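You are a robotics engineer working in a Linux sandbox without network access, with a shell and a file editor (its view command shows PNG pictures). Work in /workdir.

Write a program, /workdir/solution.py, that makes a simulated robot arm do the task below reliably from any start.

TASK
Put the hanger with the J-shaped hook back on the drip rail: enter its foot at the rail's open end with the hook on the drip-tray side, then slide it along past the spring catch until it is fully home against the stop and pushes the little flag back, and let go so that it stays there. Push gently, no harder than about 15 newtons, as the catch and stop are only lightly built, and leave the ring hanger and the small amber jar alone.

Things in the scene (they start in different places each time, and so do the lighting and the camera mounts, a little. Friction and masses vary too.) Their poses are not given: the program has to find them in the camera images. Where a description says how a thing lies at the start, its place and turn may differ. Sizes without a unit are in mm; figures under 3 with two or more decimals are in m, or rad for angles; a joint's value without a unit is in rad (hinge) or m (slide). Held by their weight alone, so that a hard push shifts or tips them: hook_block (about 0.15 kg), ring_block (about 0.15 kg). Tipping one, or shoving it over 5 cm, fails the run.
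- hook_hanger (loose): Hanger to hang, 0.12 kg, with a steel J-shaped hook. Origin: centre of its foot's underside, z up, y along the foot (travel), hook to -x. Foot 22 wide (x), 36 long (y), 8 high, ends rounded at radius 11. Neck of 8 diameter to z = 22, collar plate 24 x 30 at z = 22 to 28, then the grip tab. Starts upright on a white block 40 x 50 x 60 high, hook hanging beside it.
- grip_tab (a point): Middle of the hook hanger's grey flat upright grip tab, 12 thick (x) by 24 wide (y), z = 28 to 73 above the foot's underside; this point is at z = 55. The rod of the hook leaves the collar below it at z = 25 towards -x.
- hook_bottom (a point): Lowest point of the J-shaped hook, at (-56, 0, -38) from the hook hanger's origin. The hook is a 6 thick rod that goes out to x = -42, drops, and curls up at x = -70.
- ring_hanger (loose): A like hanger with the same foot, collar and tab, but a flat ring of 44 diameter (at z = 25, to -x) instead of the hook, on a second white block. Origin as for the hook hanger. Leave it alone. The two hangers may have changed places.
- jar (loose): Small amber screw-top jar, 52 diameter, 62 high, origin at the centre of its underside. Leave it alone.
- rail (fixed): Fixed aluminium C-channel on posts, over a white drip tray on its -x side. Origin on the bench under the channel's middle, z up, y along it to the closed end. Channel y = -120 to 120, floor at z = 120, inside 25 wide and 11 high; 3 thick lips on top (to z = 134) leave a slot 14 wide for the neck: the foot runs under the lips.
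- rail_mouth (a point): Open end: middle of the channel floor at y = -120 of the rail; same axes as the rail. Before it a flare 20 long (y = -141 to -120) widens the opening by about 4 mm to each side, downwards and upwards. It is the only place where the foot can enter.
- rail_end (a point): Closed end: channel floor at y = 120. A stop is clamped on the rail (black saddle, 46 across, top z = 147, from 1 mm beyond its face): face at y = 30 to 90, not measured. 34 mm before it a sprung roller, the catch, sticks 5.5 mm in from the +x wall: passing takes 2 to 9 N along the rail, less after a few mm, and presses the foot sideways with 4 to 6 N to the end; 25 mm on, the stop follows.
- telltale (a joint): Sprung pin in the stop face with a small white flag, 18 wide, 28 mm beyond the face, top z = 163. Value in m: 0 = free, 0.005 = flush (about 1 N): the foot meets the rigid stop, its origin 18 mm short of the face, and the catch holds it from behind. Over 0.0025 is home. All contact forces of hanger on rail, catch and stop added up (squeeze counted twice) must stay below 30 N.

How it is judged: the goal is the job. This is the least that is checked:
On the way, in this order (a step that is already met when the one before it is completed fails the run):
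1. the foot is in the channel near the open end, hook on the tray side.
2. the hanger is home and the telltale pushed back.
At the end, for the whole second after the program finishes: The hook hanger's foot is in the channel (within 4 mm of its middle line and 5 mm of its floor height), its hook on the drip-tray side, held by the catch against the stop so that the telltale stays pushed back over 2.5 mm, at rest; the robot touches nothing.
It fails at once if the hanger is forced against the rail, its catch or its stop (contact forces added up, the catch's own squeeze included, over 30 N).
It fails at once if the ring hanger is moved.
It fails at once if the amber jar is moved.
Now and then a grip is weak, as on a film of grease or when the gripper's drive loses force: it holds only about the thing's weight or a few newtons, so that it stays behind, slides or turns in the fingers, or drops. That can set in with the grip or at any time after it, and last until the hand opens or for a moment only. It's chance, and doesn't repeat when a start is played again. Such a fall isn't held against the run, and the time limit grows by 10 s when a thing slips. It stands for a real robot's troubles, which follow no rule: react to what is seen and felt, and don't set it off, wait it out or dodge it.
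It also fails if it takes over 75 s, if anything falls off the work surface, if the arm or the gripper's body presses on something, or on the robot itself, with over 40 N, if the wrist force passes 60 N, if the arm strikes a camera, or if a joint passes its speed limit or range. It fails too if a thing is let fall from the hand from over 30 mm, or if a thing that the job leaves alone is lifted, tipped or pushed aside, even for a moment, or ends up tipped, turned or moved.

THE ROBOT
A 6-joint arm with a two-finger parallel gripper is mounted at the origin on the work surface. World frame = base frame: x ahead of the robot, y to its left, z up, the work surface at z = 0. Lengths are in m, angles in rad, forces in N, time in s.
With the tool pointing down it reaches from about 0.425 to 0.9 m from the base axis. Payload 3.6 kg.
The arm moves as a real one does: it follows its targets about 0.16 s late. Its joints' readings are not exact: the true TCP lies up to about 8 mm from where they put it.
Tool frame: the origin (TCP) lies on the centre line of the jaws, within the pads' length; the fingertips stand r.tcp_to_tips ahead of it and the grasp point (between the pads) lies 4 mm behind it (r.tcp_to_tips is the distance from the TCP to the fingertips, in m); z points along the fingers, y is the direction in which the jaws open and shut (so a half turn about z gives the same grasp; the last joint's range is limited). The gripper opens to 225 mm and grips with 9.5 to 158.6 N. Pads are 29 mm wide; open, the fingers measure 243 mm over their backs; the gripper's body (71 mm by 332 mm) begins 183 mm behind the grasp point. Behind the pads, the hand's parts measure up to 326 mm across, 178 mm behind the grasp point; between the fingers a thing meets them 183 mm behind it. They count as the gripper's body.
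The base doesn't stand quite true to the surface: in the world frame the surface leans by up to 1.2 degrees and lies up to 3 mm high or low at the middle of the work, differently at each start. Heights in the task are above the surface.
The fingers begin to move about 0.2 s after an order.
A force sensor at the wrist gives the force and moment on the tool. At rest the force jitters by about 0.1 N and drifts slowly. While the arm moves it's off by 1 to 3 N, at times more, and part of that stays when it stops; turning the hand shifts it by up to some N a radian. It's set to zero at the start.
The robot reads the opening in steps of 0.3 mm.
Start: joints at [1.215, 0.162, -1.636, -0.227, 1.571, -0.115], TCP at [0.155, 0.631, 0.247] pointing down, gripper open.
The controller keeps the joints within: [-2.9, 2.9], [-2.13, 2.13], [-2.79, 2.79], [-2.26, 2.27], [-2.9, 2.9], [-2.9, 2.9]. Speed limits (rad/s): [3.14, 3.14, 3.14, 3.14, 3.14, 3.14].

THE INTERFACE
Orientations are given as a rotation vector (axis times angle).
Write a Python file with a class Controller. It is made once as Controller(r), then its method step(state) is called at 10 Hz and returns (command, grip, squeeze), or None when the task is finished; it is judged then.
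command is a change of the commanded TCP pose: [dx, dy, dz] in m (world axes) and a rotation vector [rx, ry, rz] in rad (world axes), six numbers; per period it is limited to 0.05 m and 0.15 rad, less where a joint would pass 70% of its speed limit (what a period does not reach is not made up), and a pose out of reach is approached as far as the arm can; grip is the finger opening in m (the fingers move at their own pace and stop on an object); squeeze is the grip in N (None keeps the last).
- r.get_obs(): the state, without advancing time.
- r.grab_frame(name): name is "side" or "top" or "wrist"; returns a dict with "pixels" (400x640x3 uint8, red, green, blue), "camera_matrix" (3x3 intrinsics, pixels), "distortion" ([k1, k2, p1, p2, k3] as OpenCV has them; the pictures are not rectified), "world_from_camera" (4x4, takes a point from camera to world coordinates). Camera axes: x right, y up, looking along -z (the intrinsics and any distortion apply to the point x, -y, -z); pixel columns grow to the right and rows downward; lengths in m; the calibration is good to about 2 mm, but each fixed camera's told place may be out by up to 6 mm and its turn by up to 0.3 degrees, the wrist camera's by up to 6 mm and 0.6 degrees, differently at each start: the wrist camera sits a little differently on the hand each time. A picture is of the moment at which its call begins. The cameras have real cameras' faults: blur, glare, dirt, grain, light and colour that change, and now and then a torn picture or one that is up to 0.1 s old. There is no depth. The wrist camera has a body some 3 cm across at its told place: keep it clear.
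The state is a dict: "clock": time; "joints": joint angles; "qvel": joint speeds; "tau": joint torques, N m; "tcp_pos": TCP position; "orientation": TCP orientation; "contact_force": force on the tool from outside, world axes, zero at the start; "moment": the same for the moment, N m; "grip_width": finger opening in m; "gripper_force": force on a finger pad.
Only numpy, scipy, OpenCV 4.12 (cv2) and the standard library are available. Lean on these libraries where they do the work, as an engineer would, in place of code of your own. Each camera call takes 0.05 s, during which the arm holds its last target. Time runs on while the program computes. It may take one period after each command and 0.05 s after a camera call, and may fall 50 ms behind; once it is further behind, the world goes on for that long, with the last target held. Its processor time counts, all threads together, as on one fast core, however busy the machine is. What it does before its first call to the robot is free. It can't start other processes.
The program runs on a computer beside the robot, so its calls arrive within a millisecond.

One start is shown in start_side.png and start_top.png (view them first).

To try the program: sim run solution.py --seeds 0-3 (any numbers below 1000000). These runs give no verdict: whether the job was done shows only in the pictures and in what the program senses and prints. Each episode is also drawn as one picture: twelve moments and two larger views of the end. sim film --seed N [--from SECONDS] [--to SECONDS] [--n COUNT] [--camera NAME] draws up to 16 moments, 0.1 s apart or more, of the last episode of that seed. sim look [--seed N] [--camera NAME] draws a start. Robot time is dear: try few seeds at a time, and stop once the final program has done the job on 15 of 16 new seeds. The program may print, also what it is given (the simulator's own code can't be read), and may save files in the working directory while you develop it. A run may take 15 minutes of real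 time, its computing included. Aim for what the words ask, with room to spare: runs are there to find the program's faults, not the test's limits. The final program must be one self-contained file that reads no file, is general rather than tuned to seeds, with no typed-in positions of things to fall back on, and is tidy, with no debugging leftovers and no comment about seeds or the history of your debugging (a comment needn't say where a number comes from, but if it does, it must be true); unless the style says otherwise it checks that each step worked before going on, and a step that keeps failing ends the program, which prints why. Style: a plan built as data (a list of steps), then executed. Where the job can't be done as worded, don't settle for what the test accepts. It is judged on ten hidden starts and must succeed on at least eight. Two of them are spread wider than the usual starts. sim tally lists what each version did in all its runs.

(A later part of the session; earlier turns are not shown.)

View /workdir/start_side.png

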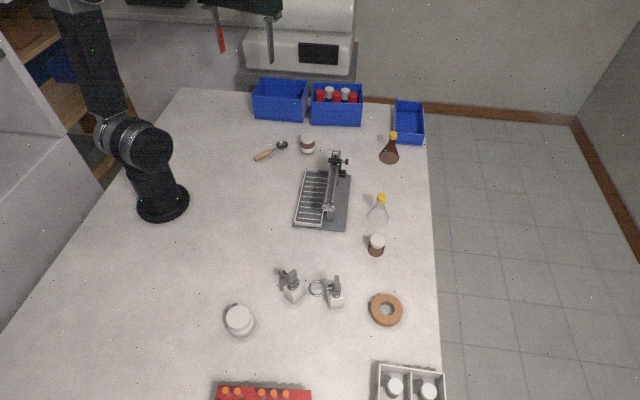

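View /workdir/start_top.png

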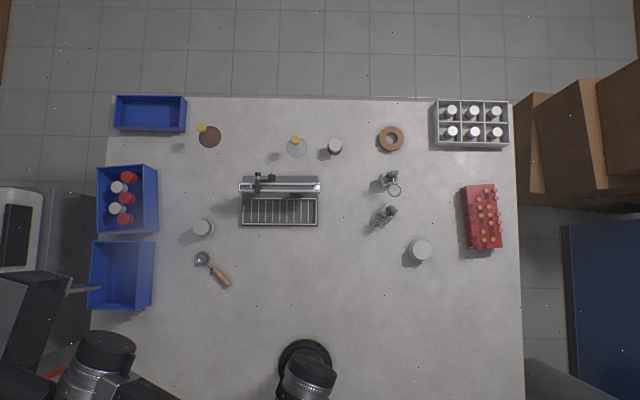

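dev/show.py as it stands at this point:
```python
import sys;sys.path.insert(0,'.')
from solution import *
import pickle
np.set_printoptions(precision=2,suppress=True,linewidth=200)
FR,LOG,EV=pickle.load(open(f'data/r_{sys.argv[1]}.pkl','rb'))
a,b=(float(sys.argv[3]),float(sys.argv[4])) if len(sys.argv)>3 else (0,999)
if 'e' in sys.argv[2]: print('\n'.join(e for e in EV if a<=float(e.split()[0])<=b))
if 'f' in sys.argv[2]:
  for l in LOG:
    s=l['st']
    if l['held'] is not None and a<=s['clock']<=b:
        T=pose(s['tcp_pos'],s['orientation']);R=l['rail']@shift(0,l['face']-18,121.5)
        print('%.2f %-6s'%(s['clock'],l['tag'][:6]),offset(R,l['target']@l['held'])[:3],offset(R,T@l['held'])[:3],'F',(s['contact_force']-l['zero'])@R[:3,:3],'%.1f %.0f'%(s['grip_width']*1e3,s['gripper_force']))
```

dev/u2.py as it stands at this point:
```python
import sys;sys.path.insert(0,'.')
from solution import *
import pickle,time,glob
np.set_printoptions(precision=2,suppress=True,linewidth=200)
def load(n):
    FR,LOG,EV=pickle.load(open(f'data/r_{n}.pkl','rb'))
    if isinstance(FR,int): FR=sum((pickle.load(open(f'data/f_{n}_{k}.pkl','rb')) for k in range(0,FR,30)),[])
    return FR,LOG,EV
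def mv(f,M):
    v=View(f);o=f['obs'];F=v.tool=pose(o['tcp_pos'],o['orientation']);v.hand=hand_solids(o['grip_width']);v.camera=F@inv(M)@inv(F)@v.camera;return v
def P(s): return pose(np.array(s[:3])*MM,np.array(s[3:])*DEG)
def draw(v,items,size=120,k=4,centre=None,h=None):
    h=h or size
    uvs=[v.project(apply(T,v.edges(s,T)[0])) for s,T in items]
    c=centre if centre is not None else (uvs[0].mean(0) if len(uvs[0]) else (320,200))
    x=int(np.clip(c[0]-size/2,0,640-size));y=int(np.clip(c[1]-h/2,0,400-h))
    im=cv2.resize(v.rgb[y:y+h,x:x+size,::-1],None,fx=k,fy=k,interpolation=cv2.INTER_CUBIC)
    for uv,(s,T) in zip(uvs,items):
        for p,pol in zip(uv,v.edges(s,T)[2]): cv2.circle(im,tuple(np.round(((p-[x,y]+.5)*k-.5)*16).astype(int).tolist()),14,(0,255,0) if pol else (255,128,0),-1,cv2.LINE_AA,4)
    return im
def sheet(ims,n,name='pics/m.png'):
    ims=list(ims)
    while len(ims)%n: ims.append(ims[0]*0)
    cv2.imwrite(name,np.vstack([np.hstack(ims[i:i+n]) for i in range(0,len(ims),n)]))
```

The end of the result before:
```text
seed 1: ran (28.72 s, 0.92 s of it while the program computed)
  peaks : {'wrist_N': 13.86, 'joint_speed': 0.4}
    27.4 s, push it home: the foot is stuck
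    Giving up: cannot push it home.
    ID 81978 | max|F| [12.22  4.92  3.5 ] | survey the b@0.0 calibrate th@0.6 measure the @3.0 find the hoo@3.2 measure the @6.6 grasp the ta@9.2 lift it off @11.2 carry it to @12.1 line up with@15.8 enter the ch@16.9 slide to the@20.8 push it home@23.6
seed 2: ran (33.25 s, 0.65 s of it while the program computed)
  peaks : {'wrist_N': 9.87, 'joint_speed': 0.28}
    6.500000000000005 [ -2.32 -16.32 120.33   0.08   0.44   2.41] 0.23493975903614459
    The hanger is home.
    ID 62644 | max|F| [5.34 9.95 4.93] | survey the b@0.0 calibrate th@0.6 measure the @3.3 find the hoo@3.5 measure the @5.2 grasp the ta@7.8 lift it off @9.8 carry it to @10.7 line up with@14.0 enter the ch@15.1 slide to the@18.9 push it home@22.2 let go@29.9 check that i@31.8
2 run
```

```bash
cd /workdir; python3 dev/show.py 81978 e 0 17.2; python3 dev/show.py 81978 f 16 30 | awk 'NR%3==0||NR>50'; python3 dev/show.py 62644 e | awk 'NR<14||NR%6==0'; python3 dev/show.py 62644 f 15 32| awk 'NR%3==0||NR>45'
```

```bash
cd /workdir; cat > dev/held.py <<'E'
from u2 import *
ims=[]
for n in sys.argv[1:]:
    FR,LOG,EV=load(n);M=LOG[-1]['mount'];H=LOG[-1]['held']
    def g(t,i): return [f for f in FR if f['tag'].startswith(t)][i]
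    for f in (g('lift',0),g('line',0),g('slide',5),FR[-3],FR[-1]):
        v=mv(f,M);ims.append(draw(v,[(HOOK,v.tool@H)],130,3,(275,195),h=160))
sheet(ims,5)
E
python3 dev/held.py 81978 62644
```

View /workdir/pics/m.png

```text
3.0 calibrate the wrist ca [] [-1.32 -3.01 -1.8   0.27 -0.1  -0.18] d=[ 0.68 -1.01 -1.8   0.27 -0.1  -0.18] 0.99
3.2 measure the rail       ['RAIL'] [469.15 169.03  -2.65   0.2    1.27  15.94] d=[-0.73 -0.03 -2.65  0.38  1.23 -0.55] 0.99
3.2 measure the rail       ['STOP'] [456.26 214.66  -2.2    0.2    1.27  15.94] d=[ 0.13 -0.08  0.15  0.    0.   -0.  ] 0.75
5.0 find the hook hanger   ['HOOK'] [ 432.82 -173.95   57.13    0.29    0.64   83.72] d=[ 0.12 -0.87 -0.73 -0.69  0.14 -1.23] 0.58
5.0 find the hook hanger   ['RING'] [ 433.03 -189.66   57.02   -0.04    1.28   -6.68] d=[ 0.05  0.35 -0.87  0.01 -0.    1.38] 0.80
5.0 find the hook hanger   ['HOOK'] [ 443.26 -156.47   57.38    0.75    1.01   89.03] d=[-1.49  0.63 -0.73 -0.16  0.17  1.08] 0.44
5.0 find the hook hanger   ['HOOK'] [ 367.24 -176.73   59.41    1.29    0.67  136.99] d=[ 0.03  1.04 -0.17 -0.01  0.2   1.05] 0.18
6.6 find the hook hanger   ['HOOK'] [ 634.27 -267.93   50.92    0.1     1.5    12.71] d=[-0.95 -1.77 -2.79 -0.04  0.23 -0.24] 0.91
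6.6 find the hook hanger   ['RING'] [ 634.33 -267.78   51.41   -0.1     1.52   11.41] d=[-0.62 -0.68 -2.3  -0.22  0.26  0.46] 0.32
9.2 measure the hanger     ['HOOK'] [ 635.28 -266.49   53.84    0.35    1.06   12.75] d=[-0.29 -0.01 -2.7   0.17 -0.23  2.05] 0.74
11.2 grasp the tab          ['HOOK'] [ -0.31  -0.68 -42.58   0.19   0.02  -0.04] d=[-0.31 -0.68 -0.02  0.19  0.02 -0.04] 0.80
12.1 lift it off the block  ['HOOK'] [ -0.39  -0.73 -42.65   0.21   0.02  -0.06] d=[-0.08 -0.05 -0.08  0.03 -0.   -0.02] 0.80
16.0 line up with the mouth ['RAIL'] [469.73 168.66  -2.78   0.31   1.12  16.04] d=[ 0.45 -0.52 -0.12  0.09 -0.17  0.09] 0.98
16.0 line up with the mouth ['HOOK'] [ -0.47  -0.75 -42.64   0.19   0.04  -0.08] d=[-0.16 -0.07 -0.06  0.01  0.01 -0.05] 0.85
17.0 enter the channel      ['HOOK'] [ -0.49  -0.79 -42.75   0.14   0.05  -0.12] d=[-0.02 -0.05 -0.11 -0.05  0.01 -0.04] 0.83
17.2 enter the channel      ['HOOK'] [ -0.49  -0.82 -42.73   0.17   0.04  -0.13] d=[-0.02 -0.08 -0.09 -0.03  0.01 -0.05] 0.85
16.32 line u [  -0.08 -193.63    1.3 ] [  -0.16 -194.24    5.77] F [ 0.71  0.62 -0.76] 11.7 50
16.62 line u [  -0.   -193.42   -0.  ] [   0.   -193.47    0.62] F [ 0.44  0.46 -1.06] 11.7 50
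16.92 line u [  -0.   -193.42   -0.  ] [   0.1  -193.49    0.54] F [ 0.31  0.26 -0.94] 11.7 50
17.32 enter  [  -0.   -185.92   -0.  ] [  -0.35 -189.45   -0.86] F [ 0.18 -0.54 -0.3 ] 11.7 50
17.77 enter  [  -0.   -178.42   -0.  ] [   0.45 -181.01    0.07] F [-0.14 -0.31 -0.17] 11.7 50
18.22 enter  [  -0.   -170.92   -0.  ] [   0.82 -173.74    0.9 ] F [ 0.21 -0.52  0.1 ] 11.7 50
18.67 enter  [  -0.   -163.42   -0.  ] [   0.79 -166.33    0.94] F [ 0.16 -0.65 -0.24] 11.7 50
19.12 enter  [  -0.   -155.92   -0.  ] [   0.27 -158.47    0.57] F [-0.09 -0.48 -0.46] 11.7 50
19.57 enter  [  -0.   -148.42   -0.  ] [   0.16 -151.06    0.52] F [ 0.08 -0.51 -0.22] 11.7 50
20.02 enter  [  -0.   -140.92   -0.  ] [   0.2  -143.43    0.51] F [ 0.03 -0.36 -0.3 ] 11.7 50
20.47 enter  [  -0.   -133.42   -0.  ] [   0.17 -136.03    0.52] F [ 0.17 -0.57 -0.55] 11.7 50
20.92 slide  [  -0.   -124.42   -0.  ] [   0.19 -129.03    0.5 ] F [-0.24 -1.2  -0.88] 11.7 50
21.37 slide  [  -0.   -109.42   -0.  ] [   0.16 -114.67    0.45] F [ 0.22 -1.07 -1.54] 11.7 50
21.82 slide  [ -0.   -94.42  -0.05] [  0.08 -99.92   0.41] F [ 0.39 -1.06 -2.47] 11.7 50
22.27 slide  [ -0.   -80.04  -0.25] [  0.12 -85.11   0.31] F [ 0.57 -1.3  -2.95] 11.7 50
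22.72 slide  [ -0.   -65.18  -0.35] [  0.18 -70.53   0.24] F [-0.05 -1.07 -1.23] 11.7 50
23.17 slide  [ -0.   -50.18  -0.35] [  0.19 -55.47   0.16] F [ 0.36 -1.06 -0.66] 11.7 50
23.32 slide  [ -0.   -45.18  -0.35] [  0.1  -50.55   0.11] F [-0.04 -0.67 -0.17] 11.7 50
23.47 slide  [ -0.   -40.18  -0.35] [ -0.02 -45.6    0.08] F [ 0.18 -0.73 -0.  ] 11.7 50
23.62 slide  [ -0.   -36.    -0.35] [ -0.2  -40.72   0.04] F [ 0.12 -0.6  -0.03] 11.7 50
23.77 push i [ -0.   -34.8   -0.35] [ -0.34 -36.34   0.01] F [ 0.29  0.1  -0.13] 11.7 50
23.92 push i [ -0.   -33.6   -0.35] [ -0.47 -34.63  -0.03] F [-2.01 -2.75 -0.05] 11.7 50
24.07 push i [ -0.02 -32.45  -0.35] [ -0.55 -33.63  -0.05] F [-4.03 -4.68 -0.24] 11.7 50
24.22 push i [ -0.12 -31.63  -0.35] [ -0.64 -32.51  -0.08] F [-4.37 -4.   -0.07] 11.7 50
24.37 push i [ -0.24 -30.78  -0.35] [ -0.68 -31.61  -0.08] F [-4.34 -4.   -0.17] 11.7 50
24.52 push i [ -0.35 -29.93  -0.35] [ -0.72 -30.76  -0.07] F [-4.53 -3.53 -0.35] 11.7 50
24.67 push i [ -0.47 -29.06  -0.35] [ -0.79 -29.9   -0.1 ] F [-4.7  -3.5  -0.13] 11.7 50
24.82 push i [ -0.6  -28.21  -0.35] [ -0.84 -29.04  -0.11] F [-4.86 -3.22 -0.14] 11.7 50
24.97 push i [ -0.73 -27.35  -0.35] [ -0.88 -28.18  -0.1 ] F [-4.78 -3.07 -0.28] 11.7 50
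25.12 push i [ -0.87 -26.47  -0.35] [ -0.95 -27.31  -0.12] F [-4.9  -2.87 -0.09] 11.7 50
25.27 push i [ -1.   -25.59  -0.35] [ -1.03 -26.43  -0.15] F [-4.85 -2.62  0.03] 11.7 50
25.42 push i [ -1.14 -24.69  -0.35] [ -1.43 -25.52  -0.35] F [-5.12 -1.94 -0.2 ] 11.7 50
25.57 push i [ -1.28 -23.79  -0.35] [ -1.53 -24.61  -0.38] F [-4.89 -1.86 -0.18] 11.7 50
25.72 push i [ -1.42 -22.86  -0.35] [ -1.61 -23.72  -0.38] F [-4.77 -1.59 -0.36] 11.7 50
25.87 push i [ -1.55 -21.9   -0.35] [ -1.69 -22.78  -0.4 ] F [-4.81 -1.18 -0.27] 11.7 50
26.02 push i [ -1.68 -20.94  -0.35] [ -1.76 -21.85  -0.4 ] F [-4.1  -1.49 -0.27] 11.7 50
26.17 push i [ -1.78 -19.9   -0.35] [ -1.82 -20.92  -0.4 ] F [-2.41 -1.89 -0.26] 11.7 50
26.32 push i [ -1.82 -18.71  -0.35] [ -1.87 -19.92  -0.39] F [-0.07 -2.48 -0.22] 11.7 50
26.47 push i [ -1.82 -17.51  -0.35] [ -1.94 -18.79  -0.37] F [ 2.2  -2.74 -0.46] 11.7 50
26.62 push i [ -1.79 -16.37  -0.35] [ -2.03 -17.63  -0.37] F [ 4.99 -3.43 -0.38] 11.7 50
26.77 push i [ -1.65 -15.54  -0.35] [ -2.09 -16.55  -0.36] F [ 7.37 -4.    0.08] 11.7 50
26.92 push i [ -1.42 -14.99  -0.35] [ -2.13 -15.74  -0.34] F [ 9.45 -4.23 -0.04] 11.7 50
27.07 push i [ -1.1  -14.67  -0.35] [ -2.18 -15.16  -0.34] F [10.9  -4.59 -0.06] 11.7 50
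27.22 push i [ -0.72 -14.43  -0.35] [ -2.2  -14.8   -0.34] F [11.82 -4.92 -0.21] 11.7 50
27.37 push i [ -0.31 -14.19  -0.35] [ -2.21 -14.53  -0.32] F [12.22 -4.9  -0.18] 11.7 50
3.3 calibrate the wrist ca [] [-2.58  2.49 -0.53 -0.25 -0.06  0.11] d=[ 0.42  0.49 -0.53 -0.25 -0.06  0.11] 0.89
3.5 measure the rail       ['RAIL'] [539.86 121.82  -4.38   0.63   0.54 -13.68] d=[-0.74 -1.11 -4.38  0.56  0.61 -0.18] 0.99
3.5 measure the rail       ['STOP'] [554.98 183.95  -3.69   0.63   0.54 -13.68] d=[-0.01  0.94  0.06  0.    0.   -0.  ] 0.70
5.2 find the hook hanger   ['HOOK'] [ 638.61 -218.59   49.52    0.82    0.36    1.91] d=[-0.33 -0.71 -1.07  0.12 -0.1  -0.42] 0.88
5.2 find the hook hanger   ['RING'] [ 639.55 -225.42   48.68    0.51    0.03   -9.23] d=[ 0.54  0.55 -1.92 -0.09 -0.5   1.44] 0.23
7.8 measure the hanger     ['HOOK'] [ 639.79 -217.32   51.26    1.1     0.08    1.92] d=[-0.25 -0.34 -0.95  0.39 -0.38  0.02] 0.80
9.8 grasp the tab          ['HOOK'] [ -0.41  -1.03 -42.58   0.17   0.02  -0.  ] d=[-0.41 -1.03 -0.02  0.17  0.02 -0.  ] 0.83
10.7 lift it off the block  ['HOOK'] [ -0.52  -1.12 -42.66   0.22   0.02  -0.02] d=[-0.11 -0.09 -0.08  0.06  0.01 -0.01] 0.86
14.2 line up with the mouth ['RAIL'] [540.96 121.3   -3.72   1.01   0.41 -13.73] d=[ 1.18 -0.24  0.68  0.39 -0.09 -0.05] 0.95
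14.2 line up with the mouth ['HOOK'] [ -0.55  -1.11 -42.68   0.26   0.02  -0.03] d=[-0.14 -0.08 -0.09  0.1   0.   -0.02] 0.88
15.2 enter the channel      ['HOOK'] [ -0.57  -1.15 -42.78   0.27   0.02  -0.06] d=[-0.03 -0.04 -0.1   0.    0.   -0.03] 0.88
15.3 enter the channel      ['HOOK'] [ -0.58  -1.17 -42.79   0.28   0.02  -0.05] d=[-0.03 -0.06 -0.11  0.02 -0.   -0.03] 0.88
15.5 enter the channel      ['HOOK'] [ -0.6   -1.16 -42.78   0.27   0.03  -0.04] d=[-0.05 -0.05 -0.11  0.    0.01 -0.02] 0.86
16.2 enter the channel      ['HOOK'] [ -0.57  -1.13 -42.78   0.23   0.03  -0.05] d=[-0.02 -0.02 -0.1  -0.04  0.   -0.03] 0.86
17.1 enter the channel      ['HOOK'] [ -0.57  -1.15 -42.78   0.26   0.02  -0.06] d=[-0.03 -0.04 -0.11 -0.    0.   -0.03] 0.79
18.1 enter the channel      ['HOOK'] [ -0.62  -1.06 -42.75   0.35   0.03  -0.07] d=[-0.08  0.05 -0.07  0.08  0.01 -0.04] 0.74
18.9 enter the channel      ['HOOK'] [ -0.58  -1.32 -42.74   0.24   0.01  -0.03] d=[-0.03 -0.21 -0.06 -0.02 -0.01 -0.  ] 0.68
19.9 slide to the catch     ['HOOK'] [ -0.51  -1.18 -42.73   0.59   0.01  -0.03] d=[ 0.04 -0.08 -0.06  0.32 -0.01 -0.01] 0.55
20.8 slide to the catch     ['HOOK'] [ -0.49  -1.37 -42.72   0.39   0.02   0.01] d=[ 0.06 -0.26 -0.04  0.12  0.    0.04] 0.50
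21.6 slide to the catch     ['HOOK'] [ -0.52  -1.2  -42.73   0.42  -0.    -0.03] d=[ 0.02 -0.09 -0.05  0.16 -0.02 -0.01] 0.56
22.6 push it home           ['HOOK'] [ -0.27  -1.09 -42.73   0.75   0.01  -0.02] d=[ 0.28  0.02 -0.05  0.48 -0.01  0.01] 0.55
23.4 push it home           ['HOOK'] [ -0.71  -1.61 -42.66   0.23   0.04  -0.01] d=[-0.16 -0.51  0.02 -0.03  0.02  0.02] 0.63
24.4 push it home           ['HOOK'] [ -0.56  -1.3  -42.75   0.27   0.02  -0.05] d=[-0.01 -0.19 -0.08  0.01 -0.   -0.02] 0.55
25.2 push it home           ['HOOK'] [ -0.92  -1.72 -42.67  -0.18   0.04  -0.03] d=[-0.37 -0.61  0.   -0.45  0.02 -0.  ] 0.54
26.1 push it home           ['HOOK'] [ -0.33  -1.4  -42.8    0.19  -0.01  -0.04] d=[ 0.21 -0.29 -0.12 -0.08 -0.03 -0.02] 0.50
27.1 push it home           ['HOOK'] [ -0.33  -1.14 -42.76   0.63  -0.    -0.02] d=[ 0.22 -0.03 -0.08  0.37 -0.02  0.01] 0.52
27.9 push it home           ['HOOK'] [ -0.51  -1.43 -42.7   -0.     0.04   0.03] d=[ 0.04 -0.32 -0.03 -0.27  0.02  0.05] 0.67
28.9 push it home           ['HOOK'] [ -0.43  -1.29 -42.76  -0.09   0.    -0.05] d=[ 0.12 -0.19 -0.08 -0.36 -0.02 -0.02] 0.62
31.9 check that it is home  ['SADDLE'] [555.16 182.3   -2.58   1.01   0.41 -13.73] d=[-0.68 -1.31  0.09  0.   -0.    0.  ] 0.36
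15.20 enter  [   0.   -207.44   -0.  ] [   0.07 -209.71    0.55] F [ 0.02  0.01 -0.12] 11.7 50
15.65 enter  [   0.   -199.94   -0.  ] [  -1.45 -203.4    -0.97] F [ 0.19 -0.19 -0.  ] 11.7 50
16.10 enter  [   0.   -192.44   -0.  ] [  -1.06 -194.82   -0.53] F [-0.05 -0.23  0.1 ] 11.7 50
16.55 enter  [   0.   -184.94   -0.  ] [  -0.07 -187.33    0.43] F [ 0.39 -0.54 -0.11] 11.7 50
17.00 enter  [  -0.   -177.44   -0.  ] [  -0.15 -179.89    0.4 ] F [ 0.42 -0.68 -0.28] 11.7 50
17.45 enter  [  -0.   -169.94   -0.  ] [   0.09 -172.43    0.54] F [ 0.2  -0.31 -0.37] 11.7 50
17.90 enter  [  -0.   -162.44   -0.  ] [  -0.05 -164.99    0.47] F [-0.09 -0.51 -0.06] 11.7 50
18.35 enter  [  -0.   -154.94   -0.  ] [   0.19 -157.51    0.6 ] F [ 0.42 -0.45 -0.05] 11.7 50
18.80 enter  [  -0.   -147.44   -0.  ] [   0.05 -150.07    0.52] F [ 0.25 -0.23  0.03] 11.7 50
19.25 slide  [  -0.   -135.94   -0.  ] [  -0.13 -141.45    0.4 ] F [ 0.07 -0.87  0.06] 11.7 50
19.70 slide  [  -0.   -120.94   -0.  ] [  -0.01 -126.26    0.49] F [ 0.08 -0.79 -0.19] 11.7 50
20.15 slide  [  -0.   -105.94   -0.  ] [   0.19 -111.32    0.6 ] F [ 0.32 -0.65 -0.35] 11.7 50
20.60 slide  [ -0.   -90.94  -0.  ] [  0.03 -96.4    0.51] F [ 0.12 -0.4  -0.12] 11.7 50
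21.05 slide  [ -0.   -75.94  -0.  ] [ -0.11 -81.22   0.45] F [ 0.06 -0.23  0.21] 11.7 50
21.50 slide  [ -0.   -60.94  -0.  ] [  0.25 -66.18   0.64] F [ 0.33 -0.57 -0.42] 11.7 50
21.65 slide  [ -0.   -55.94  -0.  ] [  0.24 -61.2    0.61] F [-0.2  -0.96 -0.55] 11.7 50
21.80 slide  [ -0.   -50.94  -0.  ] [  0.26 -56.2    0.61] F [ 0.19 -1.07 -1.37] 11.7 50
21.95 slide  [ -0.   -45.94  -0.  ] [  0.3  -51.22   0.61] F [ 0.36 -1.24 -1.84] 11.7 50
22.10 slide  [ -0.   -40.94  -0.01] [  0.34 -46.23   0.6 ] F [ 0.19 -1.25 -2.39] 11.7 50
22.25 slide  [ -0.   -36.    -0.05] [  0.37 -41.23   0.59] F [ 0.11 -1.64 -3.44] 11.7 50
22.40 push i [ -0.   -34.9   -0.13] [  0.44 -36.58   0.6 ] F [ 0.2  -0.82 -3.81] 11.7 50
22.55 push i [ -0.   -33.81  -0.22] [  0.37 -34.9    0.5 ] F [-3.98 -6.1  -0.2 ] 11.7 50
22.70 push i [ -0.1  -33.12  -0.22] [  0.27 -33.83   0.37] F [-4.39 -5.49  0.23] 11.7 50
22.85 push i [ -0.21 -32.4   -0.22] [  0.17 -33.02   0.35] F [-4.55 -5.17 -0.09] 11.7 50
23.00 push i [ -0.34 -31.67  -0.22] [  0.04 -32.27   0.34] F [-4.9  -4.93  0.13] 11.7 50
23.15 push i [ -0.47 -30.95  -0.22] [ -0.08 -31.5    0.34] F [-4.95 -4.76  0.25] 11.7 50
23.30 push i [ -0.61 -30.21  -0.22] [ -0.21 -30.75   0.35] F [-4.9  -4.21  0.11] 11.7 50
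23.45 push i [ -0.75 -29.43  -0.22] [ -0.34 -29.99   0.35] F [-5.03 -4.07  0.07] 11.7 50
23.60 push i [ -0.89 -28.64  -0.22] [ -0.47 -29.18   0.38] F [-5.25 -3.8   0.08] 11.7 50
23.75 push i [ -1.04 -27.86  -0.22] [ -0.61 -28.36   0.39] F [-4.87 -3.38  0.22] 11.7 50
23.90 push i [ -1.17 -27.01  -0.22] [ -0.76 -27.54   0.4 ] F [-5.34 -3.2   0.22] 11.7 50
24.05 push i [ -1.33 -26.2   -0.22] [ -0.88 -26.69   0.41] F [-5.1  -2.84  0.02] 11.7 50
24.20 push i [ -1.47 -25.34  -0.22] [ -1.01 -25.82   0.44] F [-5.17 -2.61  0.24] 11.7 50
24.35 push i [ -1.62 -24.48  -0.22] [ -1.15 -24.94   0.45] F [-5.2  -2.49  0.15] 11.7 50
24.50 push i [ -1.77 -23.61  -0.22] [ -1.25 -24.06   0.49] F [-5.11 -2.22 -0.02] 11.7 50
24.65 push i [ -1.91 -22.72  -0.22] [ -1.39 -23.16   0.51] F [-4.94 -1.99 -0.04] 11.7 50
24.80 push i [ -2.05 -21.79  -0.22] [ -1.51 -22.25   0.52] F [-5.06 -1.45 -0.24] 11.7 50
24.95 push i [ -2.19 -20.87  -0.22] [ -1.63 -21.32   0.53] F [-4.83 -1.26 -0.17] 11.7 50
25.10 push i [ -2.32 -19.91  -0.22] [ -1.77 -20.41   0.51] F [-4.75 -1.58 -0.38] 11.7 50
25.25 push i [ -2.45 -18.95  -0.22] [ -1.88 -19.44   0.52] F [-4.94 -1.68 -0.89] 11.7 50
25.40 push i [ -2.59 -18.02  -0.22] [ -2.01 -18.49   0.52] F [-4.91 -1.49 -0.73] 11.7 50
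25.55 push i [ -2.73 -17.09  -0.22] [ -2.13 -17.56   0.53] F [-5.08 -1.81 -0.84] 11.7 50
25.70 push i [ -2.87 -16.18  -0.22] [ -2.21 -16.66   0.53] F [-4.08 -2.01 -1.79] 11.7 50
25.85 push i [ -2.97 -15.21  -0.23] [ -2.24 -15.83   0.53] F [-2.75 -2.42 -3.23] 11.7 50
26.00 push i [ -3.02 -14.23  -0.3 ] [ -2.33 -15.06   0.52] F [ 1.17 -3.44 -4.87] 11.7 50
26.15 push i [ -3.02 -13.4   -0.44] [ -2.37 -14.18   0.52] F [ 2.44 -3.68 -4.93] 11.7 50
26.30 push i [ -2.99 -12.64  -0.57] [ -2.38 -13.28   0.5 ] F [ 2.97 -3.75 -3.25] 11.7 50
26.45 push i [ -2.93 -11.77  -0.64] [ -2.39 -12.42   0.49] F [ 3.2  -3.55 -1.21] 11.7 50
26.60 push i [ -2.86 -10.8   -0.64] [ -2.41 -11.53   0.41] F [ 3.44 -3.26  0.24] 11.7 50
26.75 push i [-2.78 -9.81 -0.64] [ -2.43 -10.64   0.25] F [ 4.15 -3.59  0.62] 11.7 50
26.90 push i [-2.68 -8.91 -0.64] [-2.44 -9.71  0.11] F [ 4.05 -3.37  0.39] 11.7 50
27.05 push i [-2.57 -7.99 -0.64] [-2.44 -8.78 -0.01] F [ 3.64 -2.97  0.23] 11.7 50
27.20 push i [-2.49 -6.99 -0.64] [-2.43 -7.81 -0.1 ] F [ 2.7  -2.68 -0.11] 11.7 50
27.35 push i [-2.44 -5.89 -0.64] [-2.38 -6.8  -0.14] F [ 1.59 -2.1  -0.27] 11.7 50
27.50 push i [-2.44 -5.   -0.64] [-2.4  -5.49 -0.1 ] F [ 2.85 -1.87 -0.03] 11.7 50
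27.65 push i [-2.38 -4.62 -0.64] [-2.41 -4.74 -0.1 ] F [ 2.6  -2.54  0.27] 11.7 50
27.80 push i [-2.34 -4.24 -0.64] [-2.41 -4.26 -0.13] F [ 2.48 -2.41  0.3 ] 11.7 50
27.95 push i [-2.3  -3.86 -0.64] [-2.39 -3.86 -0.15] F [ 1.89 -2.19  0.42] 11.7 50
28.10 push i [-2.28 -3.46 -0.64] [-2.38 -3.48 -0.18] F [ 1.75 -2.12  0.44] 11.7 50
28.25 push i [-2.27 -3.06 -0.64] [-2.37 -3.08 -0.18] F [ 1.76 -2.26  0.09] 11.7 50
28.40 push i [-2.26 -2.66 -0.64] [-2.36 -2.67 -0.18] F [ 1.28 -1.67 -0.03] 11.7 50
28.55 push i [-2.26 -2.26 -0.64] [-2.37 -2.27 -0.21] F [ 0.96 -1.78  0.25] 11.7 50
28.70 push i [-2.26 -1.86 -0.64] [-2.36 -1.86 -0.19] F [ 0.89 -2.    0.19] 11.7 50
28.85 push i [-2.26 -1.46 -0.64] [-2.35 -1.47 -0.19] F [ 0.76 -1.54  0.18] 11.7 50
29.00 push i [-2.26 -1.06 -0.64] [-2.34 -1.06 -0.19] F [ 0.58 -1.67 -0.12] 11.7 50
29.15 push i [-2.26 -0.66 -0.64] [-2.35 -0.66 -0.2 ] F [ 0.38 -1.45 -0.05] 11.7 50
29.30 push i [-2.26 -0.26 -0.64] [-2.34 -0.25 -0.18] F [ 0.17 -1.68 -0.29] 11.7 50
29.45 push i [-2.26  0.14 -0.64] [-2.32 -0.04 -0.2 ] F [-0.48 -4.56  1.32] 11.7 50
29.60 push i [-2.26  0.47 -0.64] [-2.32  0.08 -0.25] F [-1.29 -8.24  2.68] 11.7 50
29.75 push i [-2.26  0.47 -0.64] [-2.33  0.15 -0.32] F [-1.36 -9.95  3.14] 11.7 50
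29.85 push i [-2.26  0.47 -0.64] [-2.32  0.14 -0.34] F [-1.6  -9.46  3.17] 11.7 50
29.95 push i [-2.26  0.47 -0.64] [-2.3   0.13 -0.32] F [-1.71 -9.63  3.3 ] 11.7 50
30.05 let go [-2.26  0.47 -0.64] [-2.33  0.14 -0.34] F [-1.5  -9.74  3.42] 11.7 50
30.15 let go [-2.26  0.47 -0.64] [-2.31  0.13 -0.33] F [-1.61 -9.61  3.12] 11.7 50
30.25 let go [-2.26  0.47 -0.64] [-2.26  0.79 -0.02] F [-0.14 -0.3   1.98] 20.0 0
30.35 let go [-2.26  0.47 -0.64] [-2.27  0.98  0.06] F [-0.01 -0.45  1.9 ] 32.9 0
30.45 let go [-2.26  0.47 -0.64] [-2.3   1.02  0.05] F [ 0.08 -0.27  1.56] 42.3 0
30.55 let go [-2.26  0.47 -0.64] [-2.32  1.04  0.04] F [-0.03 -0.12  1.45] 43.8 0
30.65 let go [-2.26  0.47 -0.64] [-2.32  1.05  0.04] F [-0.24 -0.26  1.52] 44.0 0
30.75 let go [-2.17 -0.84  2.76] [-2.29  1.08  0.08] F [-0.57 -0.46 -0.08] 44.0 0
30.85 let go [-1.92 -4.21 11.54] [-2.66  0.93  0.72] F [ 1.3   0.42 -0.02] 44.0 0
30.95 let go [-1.59 -8.81 23.55] [-4.05 -1.35  5.24] F [-0.6   0.26 -0.9 ] 44.0 0
31.05 let go [ -1.22 -13.83  36.63] [-3.05 -5.12 16.41] F [0.47 0.21 0.78] 44.0 0
31.15 let go [ -0.89 -18.43  48.64] [-2.26 -9.67 28.99] F [0.28 0.01 1.35] 44.0 0
31.25 let go [ -0.64 -21.8   57.42] [ -1.67 -14.26  41.21] F [ 0.44 -0.84  2.15] 44.0 0
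31.35 let go [ -0.55 -23.11  60.82] [ -1.24 -18.03  51.27] F [ 0.06 -1.17  2.74] 44.0 0
31.45 let go [ -0.55 -23.11  60.82] [ -0.92 -20.59  57.53] F [ 0.3  -0.67  2.68] 44.0 0
31.55 let go [ -0.55 -23.11  60.82] [ -0.82 -21.8   59.91] F [-0.15 -0.32  1.39] 44.0 0
31.65 let go [ -0.55 -23.11  60.82] [ -0.86 -22.36  60.51] F [ 0.29 -0.18  1.5 ] 44.0 0
31.75 let go [ -0.55 -23.11  60.82] [ -0.75 -22.6   60.83] F [ 0.35 -0.43  1.34] 44.0 0
31.85 check  [ -0.55 -23.11  60.82] [ -0.66 -22.71  61.04] F [0.14 0.09 1.27] 44.0 0
```

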